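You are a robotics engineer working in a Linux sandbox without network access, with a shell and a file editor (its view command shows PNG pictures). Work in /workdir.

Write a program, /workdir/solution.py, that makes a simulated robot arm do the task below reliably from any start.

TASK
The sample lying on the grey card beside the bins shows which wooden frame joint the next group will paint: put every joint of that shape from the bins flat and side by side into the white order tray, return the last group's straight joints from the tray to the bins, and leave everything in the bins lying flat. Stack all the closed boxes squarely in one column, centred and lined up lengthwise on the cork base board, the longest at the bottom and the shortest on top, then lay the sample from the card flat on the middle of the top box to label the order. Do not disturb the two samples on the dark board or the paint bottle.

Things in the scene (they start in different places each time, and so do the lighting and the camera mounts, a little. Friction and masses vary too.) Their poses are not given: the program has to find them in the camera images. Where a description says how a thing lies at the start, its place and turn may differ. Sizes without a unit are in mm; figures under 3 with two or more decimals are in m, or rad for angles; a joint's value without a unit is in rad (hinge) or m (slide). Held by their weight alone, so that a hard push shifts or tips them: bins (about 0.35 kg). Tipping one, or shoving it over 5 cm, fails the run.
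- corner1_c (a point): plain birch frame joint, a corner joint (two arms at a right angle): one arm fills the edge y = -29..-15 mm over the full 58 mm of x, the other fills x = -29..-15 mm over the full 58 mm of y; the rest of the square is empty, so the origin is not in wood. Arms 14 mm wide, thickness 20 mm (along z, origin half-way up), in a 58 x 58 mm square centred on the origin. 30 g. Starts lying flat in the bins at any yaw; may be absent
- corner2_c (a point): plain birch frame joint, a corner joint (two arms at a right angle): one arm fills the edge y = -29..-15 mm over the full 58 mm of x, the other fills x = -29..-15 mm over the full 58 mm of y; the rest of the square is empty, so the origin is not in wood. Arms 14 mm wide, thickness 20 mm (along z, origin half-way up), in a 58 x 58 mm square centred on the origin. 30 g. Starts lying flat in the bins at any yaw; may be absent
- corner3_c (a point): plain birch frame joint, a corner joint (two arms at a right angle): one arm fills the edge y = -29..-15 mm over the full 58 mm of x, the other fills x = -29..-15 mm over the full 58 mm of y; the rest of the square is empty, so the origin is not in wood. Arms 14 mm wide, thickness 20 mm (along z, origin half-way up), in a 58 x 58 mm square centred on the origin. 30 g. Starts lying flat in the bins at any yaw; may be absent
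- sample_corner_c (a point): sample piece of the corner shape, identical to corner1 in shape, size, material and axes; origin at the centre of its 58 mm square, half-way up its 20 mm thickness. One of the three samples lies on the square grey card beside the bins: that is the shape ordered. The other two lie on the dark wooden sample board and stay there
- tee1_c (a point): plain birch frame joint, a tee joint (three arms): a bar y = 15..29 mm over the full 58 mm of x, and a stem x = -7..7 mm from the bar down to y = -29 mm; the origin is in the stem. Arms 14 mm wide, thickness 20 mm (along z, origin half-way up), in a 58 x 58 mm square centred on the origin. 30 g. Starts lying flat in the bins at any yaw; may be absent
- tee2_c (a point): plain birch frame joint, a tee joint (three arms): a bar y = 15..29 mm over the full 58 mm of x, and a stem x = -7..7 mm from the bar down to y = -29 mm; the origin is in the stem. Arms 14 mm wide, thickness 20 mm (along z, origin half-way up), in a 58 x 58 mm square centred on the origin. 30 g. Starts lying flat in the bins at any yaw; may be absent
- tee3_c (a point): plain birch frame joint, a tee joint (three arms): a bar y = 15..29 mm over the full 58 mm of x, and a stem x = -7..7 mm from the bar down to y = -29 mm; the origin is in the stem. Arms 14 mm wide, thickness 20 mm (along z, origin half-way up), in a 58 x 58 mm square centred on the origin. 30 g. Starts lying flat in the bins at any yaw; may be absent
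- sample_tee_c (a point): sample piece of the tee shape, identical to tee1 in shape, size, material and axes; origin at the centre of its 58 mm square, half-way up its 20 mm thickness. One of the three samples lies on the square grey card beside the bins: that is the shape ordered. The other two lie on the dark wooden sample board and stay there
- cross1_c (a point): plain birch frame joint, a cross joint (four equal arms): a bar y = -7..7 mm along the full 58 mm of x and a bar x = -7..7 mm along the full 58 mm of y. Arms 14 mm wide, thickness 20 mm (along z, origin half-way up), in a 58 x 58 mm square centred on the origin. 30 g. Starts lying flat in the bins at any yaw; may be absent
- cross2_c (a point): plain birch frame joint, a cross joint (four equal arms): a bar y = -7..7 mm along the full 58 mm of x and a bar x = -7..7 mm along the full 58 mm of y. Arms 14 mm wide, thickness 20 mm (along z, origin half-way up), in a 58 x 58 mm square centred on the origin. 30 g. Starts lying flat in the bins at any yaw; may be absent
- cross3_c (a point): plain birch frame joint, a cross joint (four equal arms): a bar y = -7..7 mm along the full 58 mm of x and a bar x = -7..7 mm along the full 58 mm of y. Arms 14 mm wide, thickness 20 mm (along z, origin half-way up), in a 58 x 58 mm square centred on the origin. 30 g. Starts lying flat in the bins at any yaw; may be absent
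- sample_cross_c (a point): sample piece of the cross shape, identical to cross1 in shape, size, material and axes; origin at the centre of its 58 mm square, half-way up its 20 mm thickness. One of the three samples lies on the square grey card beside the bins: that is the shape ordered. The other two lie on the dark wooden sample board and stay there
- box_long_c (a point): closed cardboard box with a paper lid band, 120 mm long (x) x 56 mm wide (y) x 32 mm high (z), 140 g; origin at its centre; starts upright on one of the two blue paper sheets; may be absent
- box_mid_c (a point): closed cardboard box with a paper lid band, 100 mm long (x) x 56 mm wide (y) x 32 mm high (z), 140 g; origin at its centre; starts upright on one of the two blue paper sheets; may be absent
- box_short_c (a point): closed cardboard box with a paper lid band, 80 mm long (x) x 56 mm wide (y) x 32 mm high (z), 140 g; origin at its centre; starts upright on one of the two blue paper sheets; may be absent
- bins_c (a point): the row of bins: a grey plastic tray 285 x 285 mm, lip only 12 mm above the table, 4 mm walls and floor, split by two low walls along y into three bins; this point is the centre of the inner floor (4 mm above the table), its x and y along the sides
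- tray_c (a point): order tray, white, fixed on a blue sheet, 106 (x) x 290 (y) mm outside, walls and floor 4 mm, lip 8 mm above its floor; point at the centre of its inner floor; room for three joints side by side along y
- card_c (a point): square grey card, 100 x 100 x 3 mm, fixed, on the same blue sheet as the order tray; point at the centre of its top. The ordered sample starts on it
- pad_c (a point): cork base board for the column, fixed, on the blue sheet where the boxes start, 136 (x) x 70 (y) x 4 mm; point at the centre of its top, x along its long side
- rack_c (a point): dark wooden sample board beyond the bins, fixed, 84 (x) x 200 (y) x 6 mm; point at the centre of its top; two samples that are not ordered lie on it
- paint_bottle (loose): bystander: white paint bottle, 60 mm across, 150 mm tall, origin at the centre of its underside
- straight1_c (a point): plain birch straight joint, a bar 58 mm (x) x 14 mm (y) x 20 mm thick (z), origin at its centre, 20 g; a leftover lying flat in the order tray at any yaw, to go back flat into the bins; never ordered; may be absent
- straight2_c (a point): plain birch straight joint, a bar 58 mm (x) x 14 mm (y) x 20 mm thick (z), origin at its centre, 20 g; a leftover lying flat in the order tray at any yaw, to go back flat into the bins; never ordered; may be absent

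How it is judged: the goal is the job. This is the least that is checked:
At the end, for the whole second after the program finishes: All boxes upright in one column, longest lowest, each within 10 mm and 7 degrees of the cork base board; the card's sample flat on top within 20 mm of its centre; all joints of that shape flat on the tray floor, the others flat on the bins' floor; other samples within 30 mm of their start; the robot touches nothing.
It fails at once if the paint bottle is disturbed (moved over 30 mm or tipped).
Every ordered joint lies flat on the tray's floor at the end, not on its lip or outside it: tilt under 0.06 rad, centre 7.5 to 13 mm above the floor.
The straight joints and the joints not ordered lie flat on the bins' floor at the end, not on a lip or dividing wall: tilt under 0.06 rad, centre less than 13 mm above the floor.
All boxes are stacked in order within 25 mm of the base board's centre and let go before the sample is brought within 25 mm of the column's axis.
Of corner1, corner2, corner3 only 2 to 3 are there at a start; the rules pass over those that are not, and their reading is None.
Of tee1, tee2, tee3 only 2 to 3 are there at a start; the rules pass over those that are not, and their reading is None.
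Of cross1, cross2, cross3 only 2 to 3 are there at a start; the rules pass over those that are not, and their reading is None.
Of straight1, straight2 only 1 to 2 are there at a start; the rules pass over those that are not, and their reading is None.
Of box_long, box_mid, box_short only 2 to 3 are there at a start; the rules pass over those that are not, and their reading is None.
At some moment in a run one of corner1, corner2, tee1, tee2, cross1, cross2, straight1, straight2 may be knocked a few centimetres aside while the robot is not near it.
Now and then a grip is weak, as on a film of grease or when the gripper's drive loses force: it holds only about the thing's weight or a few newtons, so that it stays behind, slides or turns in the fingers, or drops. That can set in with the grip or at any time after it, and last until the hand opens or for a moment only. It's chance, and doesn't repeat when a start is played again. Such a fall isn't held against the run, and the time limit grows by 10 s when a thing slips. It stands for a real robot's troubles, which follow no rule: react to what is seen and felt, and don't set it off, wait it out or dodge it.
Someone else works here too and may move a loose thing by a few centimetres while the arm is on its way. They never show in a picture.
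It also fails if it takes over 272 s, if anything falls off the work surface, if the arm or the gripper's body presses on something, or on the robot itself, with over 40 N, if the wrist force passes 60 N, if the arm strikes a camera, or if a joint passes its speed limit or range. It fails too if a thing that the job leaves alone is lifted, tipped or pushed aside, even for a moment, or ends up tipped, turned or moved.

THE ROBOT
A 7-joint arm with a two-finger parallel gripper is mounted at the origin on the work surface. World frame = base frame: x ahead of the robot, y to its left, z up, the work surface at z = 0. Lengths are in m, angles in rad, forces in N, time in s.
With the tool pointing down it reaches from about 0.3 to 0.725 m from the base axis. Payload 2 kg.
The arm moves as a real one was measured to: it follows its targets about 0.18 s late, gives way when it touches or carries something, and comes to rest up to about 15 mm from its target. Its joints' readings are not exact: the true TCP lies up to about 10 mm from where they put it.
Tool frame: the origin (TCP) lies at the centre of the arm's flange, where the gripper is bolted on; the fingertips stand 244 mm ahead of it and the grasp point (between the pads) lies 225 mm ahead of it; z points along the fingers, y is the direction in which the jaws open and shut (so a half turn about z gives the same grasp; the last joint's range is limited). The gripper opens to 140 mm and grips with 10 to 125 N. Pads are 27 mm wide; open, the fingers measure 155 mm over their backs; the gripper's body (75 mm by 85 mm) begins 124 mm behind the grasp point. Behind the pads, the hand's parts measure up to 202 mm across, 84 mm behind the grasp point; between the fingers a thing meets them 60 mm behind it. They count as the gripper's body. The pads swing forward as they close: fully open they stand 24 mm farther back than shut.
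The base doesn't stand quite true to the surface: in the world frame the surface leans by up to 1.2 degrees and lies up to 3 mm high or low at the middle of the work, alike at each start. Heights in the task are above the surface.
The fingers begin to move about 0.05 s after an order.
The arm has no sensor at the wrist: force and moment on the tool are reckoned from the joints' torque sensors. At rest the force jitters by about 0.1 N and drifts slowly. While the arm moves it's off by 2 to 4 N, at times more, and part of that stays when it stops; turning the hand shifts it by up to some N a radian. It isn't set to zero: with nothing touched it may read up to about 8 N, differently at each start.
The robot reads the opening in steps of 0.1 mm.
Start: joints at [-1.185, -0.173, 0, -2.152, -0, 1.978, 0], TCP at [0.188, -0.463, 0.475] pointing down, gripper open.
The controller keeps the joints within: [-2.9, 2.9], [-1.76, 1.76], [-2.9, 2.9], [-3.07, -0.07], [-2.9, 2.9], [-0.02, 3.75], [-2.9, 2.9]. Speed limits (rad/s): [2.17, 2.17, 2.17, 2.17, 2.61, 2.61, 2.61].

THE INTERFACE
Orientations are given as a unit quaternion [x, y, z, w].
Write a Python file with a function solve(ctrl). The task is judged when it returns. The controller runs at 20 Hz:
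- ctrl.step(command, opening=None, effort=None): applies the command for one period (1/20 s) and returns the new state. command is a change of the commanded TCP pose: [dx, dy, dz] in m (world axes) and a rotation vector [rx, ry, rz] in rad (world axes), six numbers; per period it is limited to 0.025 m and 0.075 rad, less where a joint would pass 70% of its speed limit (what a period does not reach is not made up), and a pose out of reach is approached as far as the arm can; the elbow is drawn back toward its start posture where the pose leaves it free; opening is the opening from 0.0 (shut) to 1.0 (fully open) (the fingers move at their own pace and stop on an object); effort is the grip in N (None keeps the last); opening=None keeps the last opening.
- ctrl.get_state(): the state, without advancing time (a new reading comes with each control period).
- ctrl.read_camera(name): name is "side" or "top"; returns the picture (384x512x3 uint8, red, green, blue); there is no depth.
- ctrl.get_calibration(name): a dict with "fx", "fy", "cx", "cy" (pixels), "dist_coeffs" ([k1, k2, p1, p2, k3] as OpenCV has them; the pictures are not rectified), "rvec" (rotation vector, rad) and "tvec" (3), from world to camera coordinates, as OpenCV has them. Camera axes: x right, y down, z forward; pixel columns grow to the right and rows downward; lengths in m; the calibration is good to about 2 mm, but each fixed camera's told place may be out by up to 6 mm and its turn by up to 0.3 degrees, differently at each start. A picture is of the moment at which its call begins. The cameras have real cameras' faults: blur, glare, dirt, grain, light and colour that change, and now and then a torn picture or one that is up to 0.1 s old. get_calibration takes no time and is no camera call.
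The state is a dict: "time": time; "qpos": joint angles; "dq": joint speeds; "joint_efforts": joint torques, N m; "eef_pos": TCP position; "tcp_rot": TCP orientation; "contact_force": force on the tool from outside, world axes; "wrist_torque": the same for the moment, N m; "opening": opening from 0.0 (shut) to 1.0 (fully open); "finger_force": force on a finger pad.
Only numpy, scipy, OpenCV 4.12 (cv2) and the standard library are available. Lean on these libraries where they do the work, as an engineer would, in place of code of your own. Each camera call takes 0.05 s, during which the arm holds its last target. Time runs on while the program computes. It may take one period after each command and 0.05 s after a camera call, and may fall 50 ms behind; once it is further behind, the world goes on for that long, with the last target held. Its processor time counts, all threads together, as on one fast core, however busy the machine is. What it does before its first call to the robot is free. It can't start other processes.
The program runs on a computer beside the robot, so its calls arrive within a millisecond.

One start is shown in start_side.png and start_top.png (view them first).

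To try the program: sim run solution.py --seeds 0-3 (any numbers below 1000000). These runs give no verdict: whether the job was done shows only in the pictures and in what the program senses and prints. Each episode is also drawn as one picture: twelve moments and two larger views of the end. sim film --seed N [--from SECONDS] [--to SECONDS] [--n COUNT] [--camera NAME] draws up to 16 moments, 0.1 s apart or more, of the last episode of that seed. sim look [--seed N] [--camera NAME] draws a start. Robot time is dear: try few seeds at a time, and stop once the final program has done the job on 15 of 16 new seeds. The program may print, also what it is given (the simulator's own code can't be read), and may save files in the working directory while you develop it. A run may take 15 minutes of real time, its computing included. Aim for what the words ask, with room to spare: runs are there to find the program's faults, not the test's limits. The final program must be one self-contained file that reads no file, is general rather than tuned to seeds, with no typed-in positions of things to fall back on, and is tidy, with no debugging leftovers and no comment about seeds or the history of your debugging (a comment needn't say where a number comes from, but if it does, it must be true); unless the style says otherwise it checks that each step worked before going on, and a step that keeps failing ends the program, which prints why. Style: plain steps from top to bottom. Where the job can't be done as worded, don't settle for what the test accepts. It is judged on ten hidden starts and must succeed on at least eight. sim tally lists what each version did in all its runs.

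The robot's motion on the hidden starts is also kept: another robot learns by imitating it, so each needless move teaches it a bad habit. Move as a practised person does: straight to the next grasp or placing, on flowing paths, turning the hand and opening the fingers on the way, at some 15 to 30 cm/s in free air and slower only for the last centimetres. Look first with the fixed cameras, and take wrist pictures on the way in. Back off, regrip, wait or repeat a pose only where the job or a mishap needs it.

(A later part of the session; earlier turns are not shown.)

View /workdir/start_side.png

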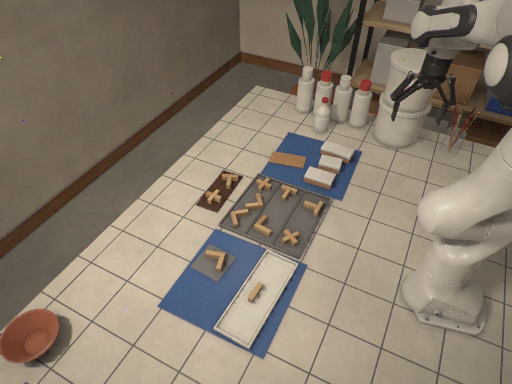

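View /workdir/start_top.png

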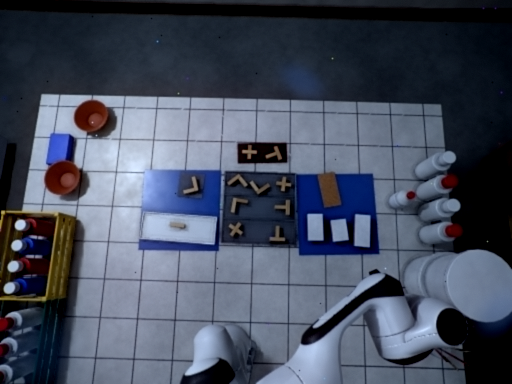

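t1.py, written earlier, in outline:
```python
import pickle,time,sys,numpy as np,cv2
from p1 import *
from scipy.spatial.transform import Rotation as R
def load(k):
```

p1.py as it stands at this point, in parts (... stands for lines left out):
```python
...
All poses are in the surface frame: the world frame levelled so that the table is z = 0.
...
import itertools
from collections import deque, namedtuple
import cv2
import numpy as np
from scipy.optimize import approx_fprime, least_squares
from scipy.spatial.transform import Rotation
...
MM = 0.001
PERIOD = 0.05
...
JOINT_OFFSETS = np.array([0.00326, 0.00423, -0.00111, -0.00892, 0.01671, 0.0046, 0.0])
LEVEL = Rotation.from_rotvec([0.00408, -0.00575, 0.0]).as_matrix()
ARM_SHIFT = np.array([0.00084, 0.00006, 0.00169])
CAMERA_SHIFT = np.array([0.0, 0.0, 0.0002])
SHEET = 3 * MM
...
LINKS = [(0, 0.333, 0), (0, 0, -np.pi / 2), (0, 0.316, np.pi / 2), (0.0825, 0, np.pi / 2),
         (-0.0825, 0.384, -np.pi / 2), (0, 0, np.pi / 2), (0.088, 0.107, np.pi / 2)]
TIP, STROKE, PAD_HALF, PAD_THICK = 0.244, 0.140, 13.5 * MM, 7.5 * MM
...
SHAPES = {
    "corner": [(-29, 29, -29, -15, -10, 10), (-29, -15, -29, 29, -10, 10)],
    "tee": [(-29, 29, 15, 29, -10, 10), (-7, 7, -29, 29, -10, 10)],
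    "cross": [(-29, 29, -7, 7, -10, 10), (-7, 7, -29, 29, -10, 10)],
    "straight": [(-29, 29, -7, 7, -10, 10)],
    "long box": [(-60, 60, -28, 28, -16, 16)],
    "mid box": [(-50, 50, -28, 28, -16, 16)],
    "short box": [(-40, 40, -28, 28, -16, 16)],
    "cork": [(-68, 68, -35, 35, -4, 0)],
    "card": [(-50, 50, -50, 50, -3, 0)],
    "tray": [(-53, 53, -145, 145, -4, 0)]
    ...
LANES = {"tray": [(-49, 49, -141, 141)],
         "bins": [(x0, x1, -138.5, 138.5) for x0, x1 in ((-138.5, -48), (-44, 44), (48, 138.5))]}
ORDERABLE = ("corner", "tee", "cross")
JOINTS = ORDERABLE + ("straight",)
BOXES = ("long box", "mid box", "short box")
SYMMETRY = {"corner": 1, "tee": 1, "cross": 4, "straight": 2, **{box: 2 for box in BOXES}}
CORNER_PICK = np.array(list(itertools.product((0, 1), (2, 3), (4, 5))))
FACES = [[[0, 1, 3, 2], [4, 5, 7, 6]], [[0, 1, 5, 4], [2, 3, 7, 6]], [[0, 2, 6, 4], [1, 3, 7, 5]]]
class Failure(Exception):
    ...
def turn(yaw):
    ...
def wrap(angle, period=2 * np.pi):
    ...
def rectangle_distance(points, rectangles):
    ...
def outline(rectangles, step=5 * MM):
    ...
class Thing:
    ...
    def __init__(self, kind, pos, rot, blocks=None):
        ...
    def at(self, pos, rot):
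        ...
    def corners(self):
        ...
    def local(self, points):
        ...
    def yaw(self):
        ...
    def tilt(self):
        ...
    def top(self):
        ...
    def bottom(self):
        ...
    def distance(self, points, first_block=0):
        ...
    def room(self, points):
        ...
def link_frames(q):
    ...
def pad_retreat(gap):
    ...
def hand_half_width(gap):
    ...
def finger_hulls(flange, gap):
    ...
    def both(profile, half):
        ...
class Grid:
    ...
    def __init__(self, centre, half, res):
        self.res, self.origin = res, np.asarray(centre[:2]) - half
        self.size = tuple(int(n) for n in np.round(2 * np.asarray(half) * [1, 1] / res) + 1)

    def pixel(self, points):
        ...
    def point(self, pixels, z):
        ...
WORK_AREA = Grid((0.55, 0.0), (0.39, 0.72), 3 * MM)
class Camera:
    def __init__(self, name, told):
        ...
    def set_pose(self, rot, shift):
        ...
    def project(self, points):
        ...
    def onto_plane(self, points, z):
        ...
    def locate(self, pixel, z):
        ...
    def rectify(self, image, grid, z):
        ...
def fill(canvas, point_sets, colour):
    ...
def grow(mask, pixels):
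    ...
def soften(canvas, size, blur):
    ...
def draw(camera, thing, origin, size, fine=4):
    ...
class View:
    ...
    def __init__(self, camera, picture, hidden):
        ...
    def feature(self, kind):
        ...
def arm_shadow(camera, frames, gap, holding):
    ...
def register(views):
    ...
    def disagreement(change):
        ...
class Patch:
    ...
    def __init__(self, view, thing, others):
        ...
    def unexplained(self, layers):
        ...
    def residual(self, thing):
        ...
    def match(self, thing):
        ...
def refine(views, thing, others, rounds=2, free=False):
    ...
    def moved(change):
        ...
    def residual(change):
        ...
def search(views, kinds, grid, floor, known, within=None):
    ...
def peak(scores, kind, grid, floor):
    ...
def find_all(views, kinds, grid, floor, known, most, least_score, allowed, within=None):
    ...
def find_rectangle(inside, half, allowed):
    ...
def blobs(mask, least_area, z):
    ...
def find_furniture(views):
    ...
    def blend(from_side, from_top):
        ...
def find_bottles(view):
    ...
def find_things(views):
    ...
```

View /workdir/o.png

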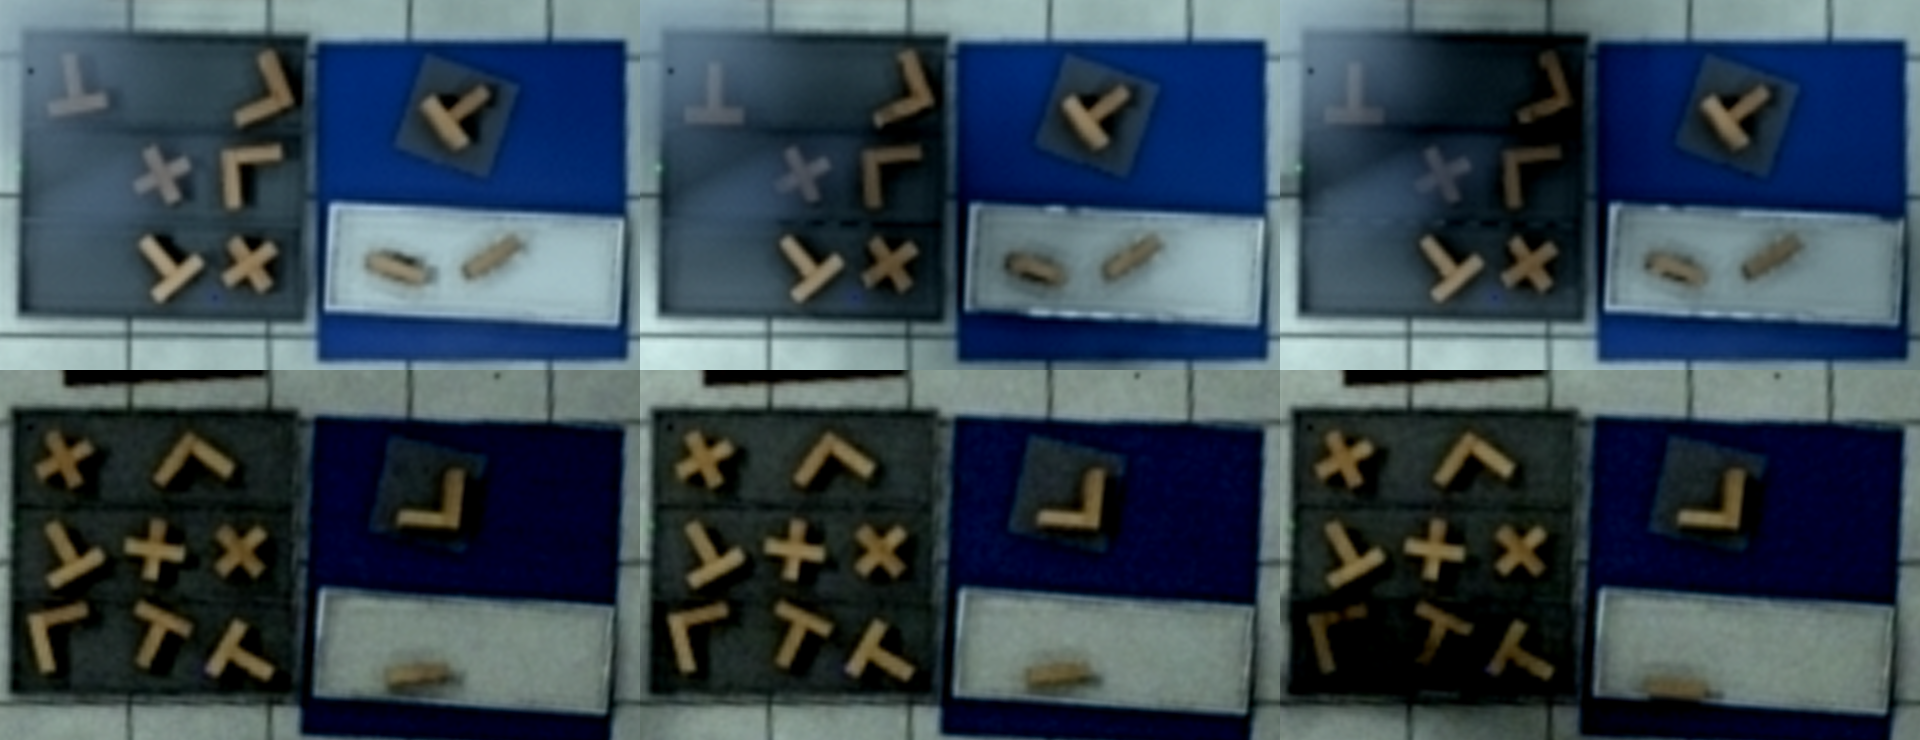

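```bash
cd /workdir; sed -i 's/np.round(2 \* np.asarray(half) \* \[1, 1\] \/ res)/np.round(np.full(2, 2 \/ res) * half)/' p1.py; export OPENBLAS_NUM_THREADS=1; python3 t1.py 18 36; cp o.png o2.png; python3 t1.py 0 18
```

View /workdir/o.png

```text
18 85 28 t 0.02 0.57 [('tee', 1722), ('cro', 1379), ('tee', 915), ('cor', 903), ('cor', 858), ('cor', 693), ('cro', 521), ('cor', 505), ('cor', 504), ('str', 604), ('lon', 7813), ('mid', 6738), ('lon', 2847)]  [(0.71, -0.01), (0.52, -0.56), (0.74, -0.01)]
19 69 31 t 0.02 0.55 [('tee', 1227), ('cor', 990), ('cor', 956), ('tee', 842), ('tee', 793), ('cro', 703), ('cro', 596), ('cor', 570), ('str', 624), ('cro', 864), ('lon', 7774), ('mid', 6594), ('lon', 2843)]  [(0.53, -0.54), (0.84, 0.61)]
20 66 31 t 0.02 0.57 [('cor', 1469), ('tee', 1365), ('cor', 915), ('cor', 889), ('cro', 678), ('tee', 670), ('cro', 536), ('str', 538), ('cro', 617), ('lon', 5514), ('mid', 4806), ('sho', 3951)]  [(0.59, -0.59)]
21 the two cameras cannot be matched
22 62 35 t 0.02 0.56 [('cor', 1321), ('cro', 1215), ('tee', 1137), ('tee', 1096), ('cro', 907), ('cor', 611), ('cor', 562), ('str', 653), ('str', 629), ('tee', 932), ('lon', 7243), ('lon', 6848), ('lon', 4847)]  [(0.51, -0.54), (0.67, -0.05), (0.81, 0.48)]
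23 81 21 t 0.02 0.57 [('cor', 1097), ('cro', 901), ('cro', 732), ('cor', 721), ('tee', 685), ('tee', 476), ('cro', 446), ('str', 715), ('cro', 474), ('lon', 6929), ('lon', 5967), ('lon', 5568)]  [(0.73, 0.04), (0.52, -0.54), (0.17, -0.41), (0.73, -0.08), (0.69, 0.05), (0.52, -0.67), (0.76, 0.51), (0.6, -0.67)]
24 the two cameras cannot be matched
25 74 29 t 0.02 0.58 [('cor', 973), ('cro', 882), ('cor', 835), ('tee', 801), ('tee', 739), ('tee', 686), ('cor', 642), ('cro', 574), ('cro', 494), ('str', 803), ('str', 683), ('cro', 623), ('lon', 6692), ('sho', 4351), ('lon', 2774)]  [(0.52, -0.56), (0.67, -0.07), (0.7, 0.08), (0.91, -0.24), (0.93, -0.67)]
26 72 20 t 0.02 0.57 [('cor', 1657), ('tee', 1653), ('tee', 1125), ('cor', 1018), ('cor', 1003), ('cro', 686), ('cro', 683), ('tee', 545), ('cor', 438), ('str', 610), ('cro', 704), ('lon', 6962), ('mid', 5910), ('sho', 4790)]  [(0.56, -0.59), (0.85, 0.51)]
27 59 33 t 0.02 0.56 [('cor', 1892), ('tee', 1668), ('cor', 1533), ('cor', 1184), ('tee', 828), ('cor', 826), ('cor', 810), ('tee', 786), ('cor', 706), ('str', 841), ('str', 343), ('cro', 817), ('mid', 6564), ('sho', 5297), ('lon', 2048)]  [(0.56, -0.56), (0.76, 0.52), (0.67, -0.03), (0.68, 0.03)]
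28 86 36 t 0.02 0.57 [('tee', 1211), ('cor', 1177), ('cor', 785), ('cor', 710), ('tee', 505), ('str', 763), ('str', 643), ('cro', 355), ('lon', 6639), ('lon', 6434), ('lon', 4006)]  [(0.7, -0.02), (0.49, -0.57), (0.67, 0.06), (0.66, 0.0)]
29 78 28 t 0.02 0.57 [('cor', 1168), ('cor', 1138), ('tee', 1060), ('tee', 1050), ('cro', 976), ('cor', 972), ('cro', 963), ('cro', 949), ('cor', 734), ('str', 701), ('cro', 875), ('lon', 6349), ('sho', 4595), ('lon', 1950)]  [(0.72, -0.06), (0.7, -0.12), (0.54, -0.63), (0.73, 0.0), (0.42, 0.63)]
30 69 14 t 0.02 0.56 [('cro', 1231), ('tee', 1185), ('str', 554), ('cor', 841), ('lon', 7657), ('lon', 6933), ('lon', 6476)]  [(0.83, 0.59), (0.58, 0.66), (0.4, 0.64), (0.67, -0.12)]
31 the two cameras cannot be matched
32 62 33 t 0.02 0.57 [('cro', 1007), ('cor', 926), ('cro', 894), ('tee', 748), ('tee', 602), ('cor', 601), ('str', 586), ('str', 578), ('tee', 694), ('lon', 7683), ('mid', 6458), ('lon', 2292)]  [(0.26, 0.65), (0.5, -0.54), (0.24, 0.72)]
33 79 29 t 0.02 0.56 [('tee', 1814), ('cro', 1693), ('cor', 1238), ('cor', 1105), ('cor', 999), ('tee', 928), ('cro', 872), ('str', 866), ('str', 648), ('cor', 1101), ('lon', 6196), ('mid', 5678), ('lon', 5124)]  [(0.73, -0.09), (0.7, 0.04), (0.73, 0.05), (0.55, -0.56)]
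34 73 33 t 0.02 0.54 [('cor', 1182), ('tee', 959), ('cor', 903), ('cro', 826), ('cro', 687), ('tee', 636), ('cor', 477), ('str', 879), ('str', 818), ('cro', 561), ('lon', 6668), ('mid', 5755), ('lon', 5678)]  [(0.56, -0.54)]
35 65 37 t 0.02 0.52 [('cor', 1530), ('cro', 1524), ('cro', 1010), ('tee', 946), ('cor', 944), ('cor', 833), ('cor', 438), ('cro', 417), ('str', 664), ('str', 450), ('tee', 1009), ('lon', 8029), ('lon', 6839), ('mid', 5675)]  [(0.54, -0.55)]
0 77 29 t 0.02 0.56 [('cor', 1427), ('cor', 1401), ('tee', 1138), ('cro', 1032), ('cro', 824), ('tee', 494), ('str', 753), ('str', 680), ('tee', 1243), ('mid', 5644), ('lon', 5034), ('lon', 4864)]  [(0.66, -0.65), (0.85, 0.52), (0.72, -0.18)]
1 68 41 t 0.02 0.54 [('cor', 1419), ('tee', 1369), ('tee', 1265), ('cor', 1221), ('cro', 1086), ('cro', 1068), ('cro', 857), ('cor', 772), ('str', 792), ('tee', 1394), ('lon', 7048), ('lon', 6077), ('lon', 5279)]  [(0.72, -0.13), (0.58, 0.57), (0.49, -0.55), (0.69, 0.0), (0.69, -0.04), (0.73, 0.01), (0.8, 0.5)]
2 75 34 t 0.02 0.55 [('tee', 1400), ('cor', 1292), ('cor', 1274), ('cro', 1233), ('cro', 1213), ('tee', 1175), ('cro', 1067), ('tee', 1039), ('str', 689), ('cor', 1424), ('lon', 6589), ('mid', 5328), ('lon', 1392)]  [(0.5, -0.63)]
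3 89 29 t 0.02 0.53 [('cor', 1178), ('tee', 1088), ('cor', 928), ('cro', 925), ('tee', 846), ('cro', 747), ('str', 691), ('cro', 624), ('lon', 7768), ('lon', 6814)]  [(0.67, 0.05), (0.45, -0.58)]
4 66 29 t 0.02 0.53 [('cor', 818), ('cor', 754), ('cro', 687), ('cro', 593), ('tee', 478), ('tee', 415), ('str', 740), ('str', 657), ('tee', 455), ('lon', 5666), ('sho', 4402)]  [(0.26, -0.53), (0.54, -0.52)]
5 70 39 t 0.02 0.53 [('cor', 1419), ('tee', 1249), ('cor', 1246), ('tee', 1222), ('cro', 1182), ('cro', 1162), ('cro', 1057), ('tee', 984), ('str', 560), ('str', 478), ('cro', 909), ('mid', 6864), ('lon', 6670), ('lon', 2282)]  [(0.7, 0.04), (0.7, -0.04), (0.48, -0.55), (0.7, 0.09), (0.52, 0.63)]
6 62 32 t 0.02 0.54 [('tee', 1402), ('cor', 1298), ('tee', 1084), ('cro', 938), ('cro', 930), ('cor', 904), ('tee', 702), ('str', 857), ('cro', 1019), ('lon', 7098), ('mid', 6042), ('lon', 5571)]  [(0.51, -0.57), (0.68, -0.03), (0.68, 0.05), (0.67, 0.03), (0.58, 0.68), (0.68, -0.05), (0.6, 0.56)]
7 76 37 t 0.02 0.54 [('cor', 1357), ('cor', 1246), ('tee', 1056), ('tee', 1023), ('cor', 1001), ('cro', 929), ('cro', 823), ('cro', 792), ('str', 720), ('str', 691), ('cro', 951), ('lon', 6540), ('lon', 3579), ('lon', 2536)]  [(0.49, -0.65), (0.66, -0.09), (0.69, -0.12), (0.67, 0.0)]
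8 53 31 t 0.02 0.54 [('cor', 1666), ('cro', 1429), ('tee', 961), ('tee', 952), ('cor', 905), ('cro', 808), ('cro', 697), ('cor', 595), ('str', 821), ('tee', 557), ('lon', 6036), ('mid', 5305), ('lon', 3695)]  [(0.26, 0.68), (0.5, -0.51)]
9 the two cameras cannot be matched
10 the two cameras cannot be matched
11 the two cameras cannot be matched
12 78 36 t 0.02 0.55 [('cor', 1157), ('cor', 1108), ('tee', 1029), ('cor', 931), ('cro', 929), ('tee', 884), ('tee', 883), ('cor', 871), ('cro', 605), ('str', 738), ('tee', 946), ('lon', 7791), ('mid', 6831), ('lon', 6507)]  [(0.83, 0.61), (0.56, -0.52), (0.7, -0.01), (0.58, 0.13)]
13 73 42 t 0.02 0.54 [('cor', 1217), ('cor', 1213), ('tee', 1131), ('tee', 1123), ('tee', 1119), ('cor', 1056), ('cro', 1012), ('cro', 886), ('cor', 514), ('str', 909), ('cro', 1142), ('lon', 7263), ('mid', 6136), ('lon', 6038)]  [(0.68, -0.05), (0.48, -0.63), (0.72, 0.02), (0.87, 0.57), (0.72, -0.05), (0.68, -0.11), (0.24, 0.72)]
14 72 32 t 0.02 0.55 [('cor', 990), ('tee', 903), ('cor', 882), ('cro', 581), ('cro', 537), ('tee', 489), ('str', 543), ('cro', 591), ('lon', 6762), ('mid', 5436), ('lon', 1697)]  [(0.5, -0.53)]
15 84 36 t 0.02 0.55 [('cor', 957), ('tee', 938), ('cor', 908), ('cro', 623), ('cro', 614), ('tee', 567), ('tee', 419), ('str', 784), ('str', 631), ('tee', 859), ('lon', 6929), ('lon', 5863), ('lon', 2251)]  [(0.66, -0.12), (0.7, -0.06), (0.49, -0.63), (0.7, -0.12), (0.67, -0.05), (0.7, -0.17), (0.57, 0.69)]
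16 69 12 t 0.02 0.54 [('cor', 1084), ('tee', 917), ('cro', 891), ('cor', 880), ('tee', 861), ('cro', 745), ('cro', 701), ('str', 676), ('cro', 936), ('lon', 8228), ('lon', 6994), ('lon', 6676)]  [(0.56, -0.55), (0.68, -0.04), (0.85, 0.6)]
17 56 40 t 0.02 0.55 [('cor', 1242), ('cor', 1237), ('tee', 1223), ('cor', 1177), ('tee', 1063), ('cro', 1008), ('cro', 941), ('cro', 863), ('cor', 820), ('str', 945), ('cro', 1030), ('sho', 4628), ('lon', 4498), ('lon', 1361)]  [(0.71, 0.14), (0.54, -0.5), (0.58, 0.57), (0.63, 0.63)]
```

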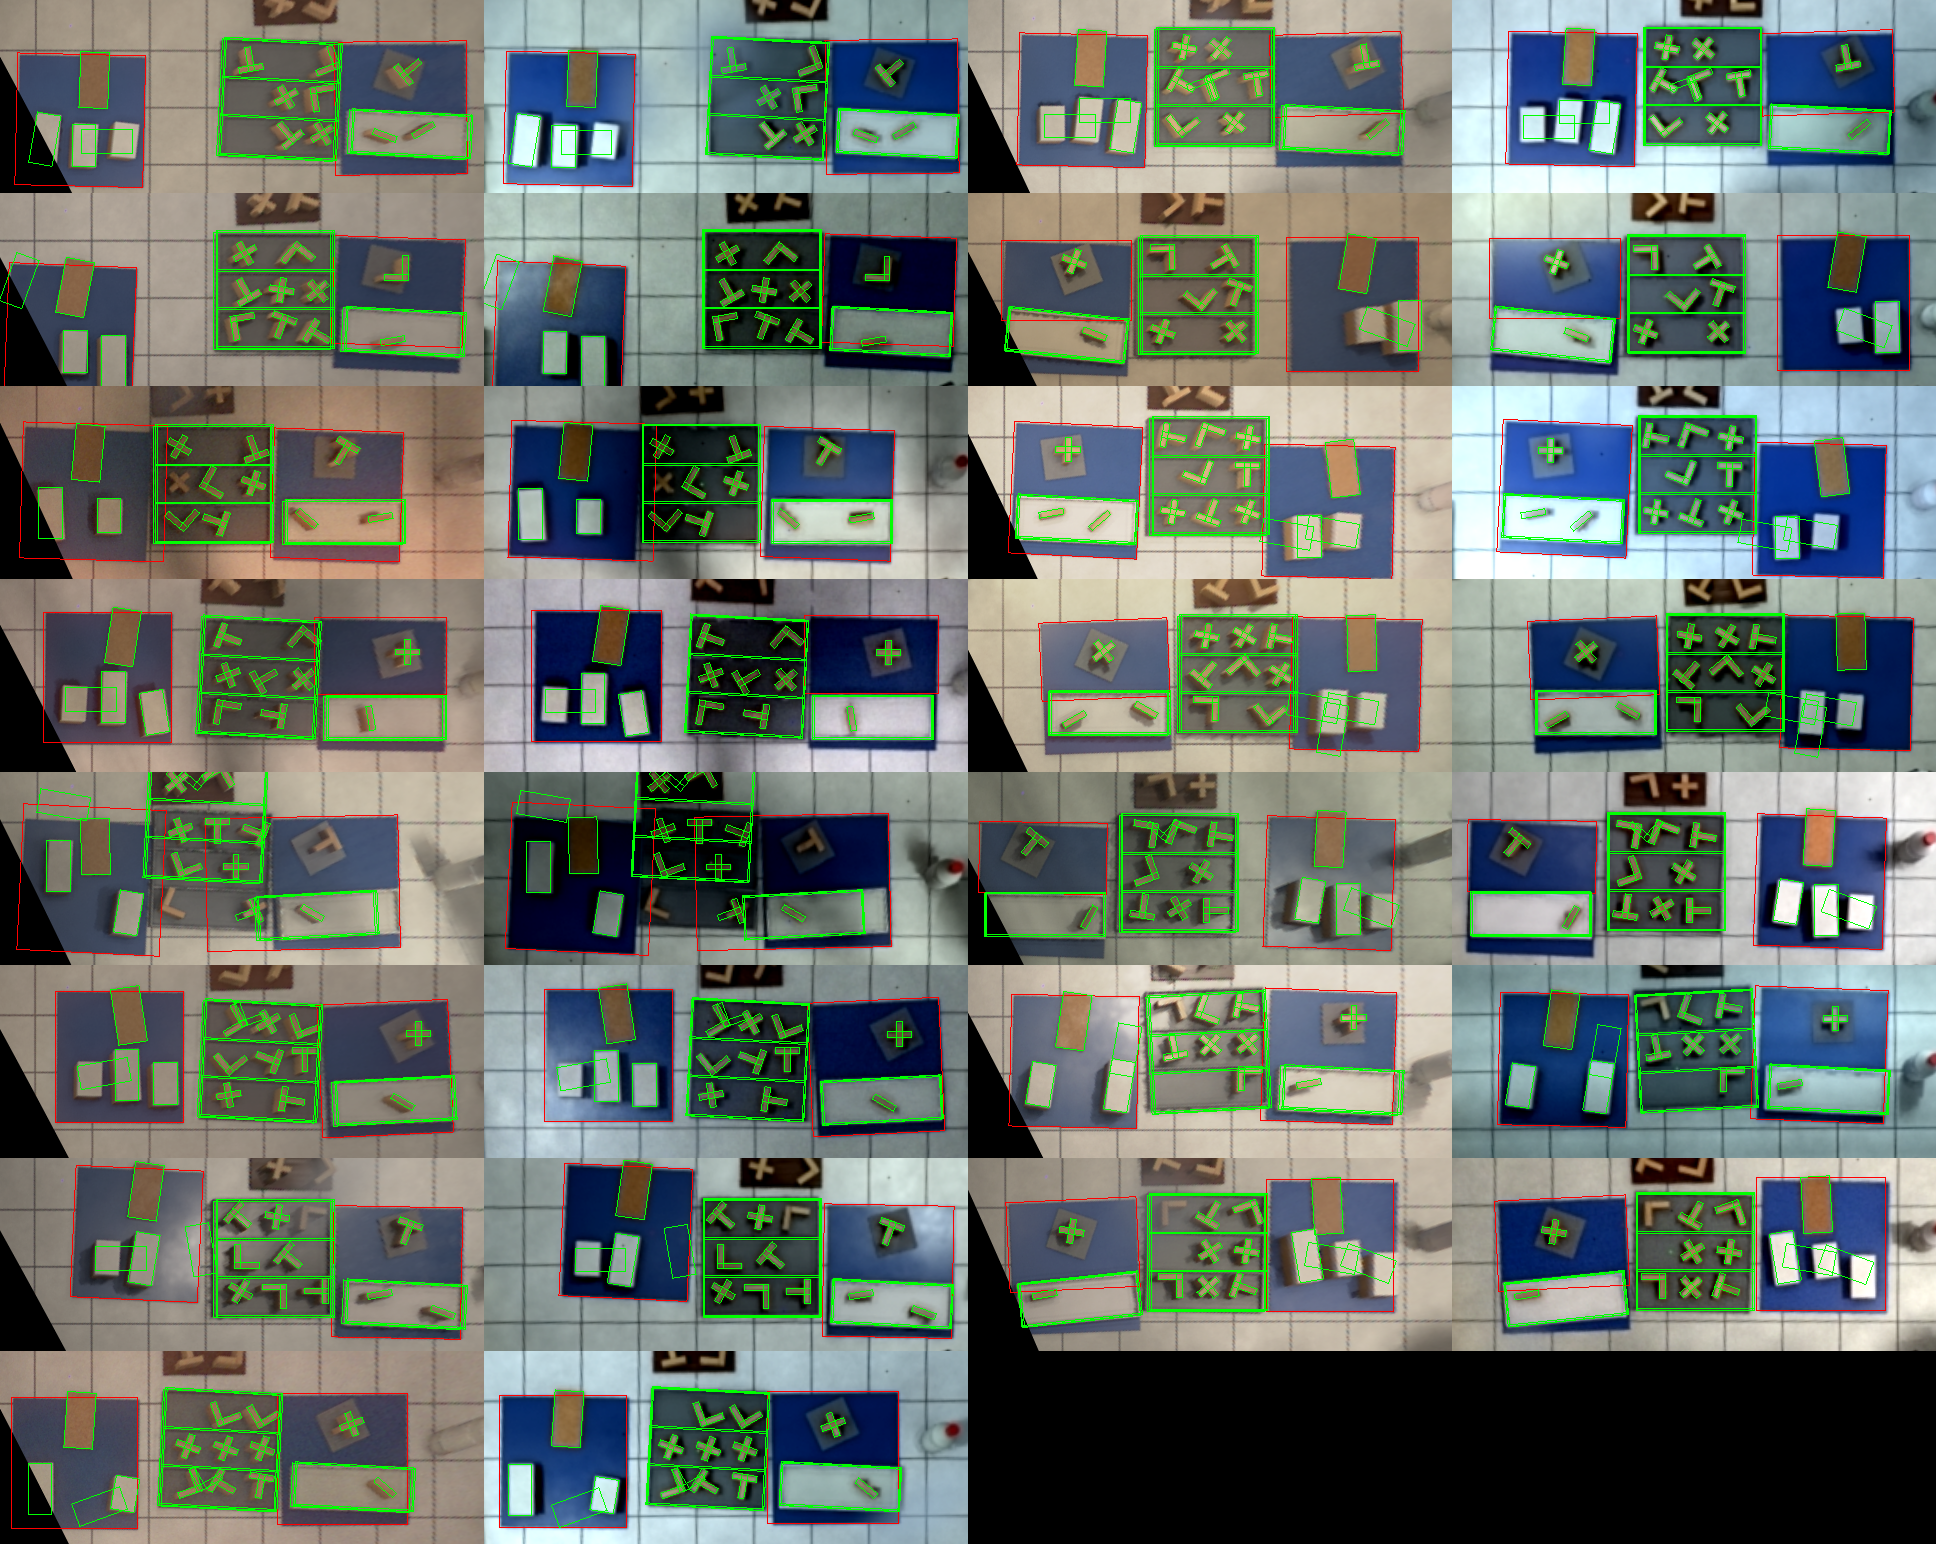

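```bash
cd /workdir; cat > t2.py <<'E'
from t1 import *
rows=[]
for k in (9,10,11,21,24,8,4,30,12):
    views,cal,ims=load(k);r=[]
    for view in views:
        light = view.camera.rectify(np.dstack([view.light, view.free,view.warmth]), WORK_AREA, 0)
        closed = cv2.morphologyEx(light[..., 0], cv2.MORPH_CLOSE, np.ones((7, 7)))
        line = (1 - light[..., 0] / (closed + 0.01)) * cv2.erode(light[..., 1], np.ones((9, 9)))
        line = cv2.GaussianBlur(np.maximum(line, 0) * (closed > 0.8), (0, 0), 1.5)
        r.append(np.uint8(np.clip(60 * line / (cv2.blur(line, (31, 31)) + 0.005) / 2, 0, 255)).T[::-1,::-1])
        r.append(np.uint8(np.clip(128+light[...,2]*400,0,255)).T[::-1,::-1])
    rows.append(np.hstack(r))
cv2.imwrite('o.png',np.vstack(rows))
E
python3 t2.py
```

View /workdir/o.png

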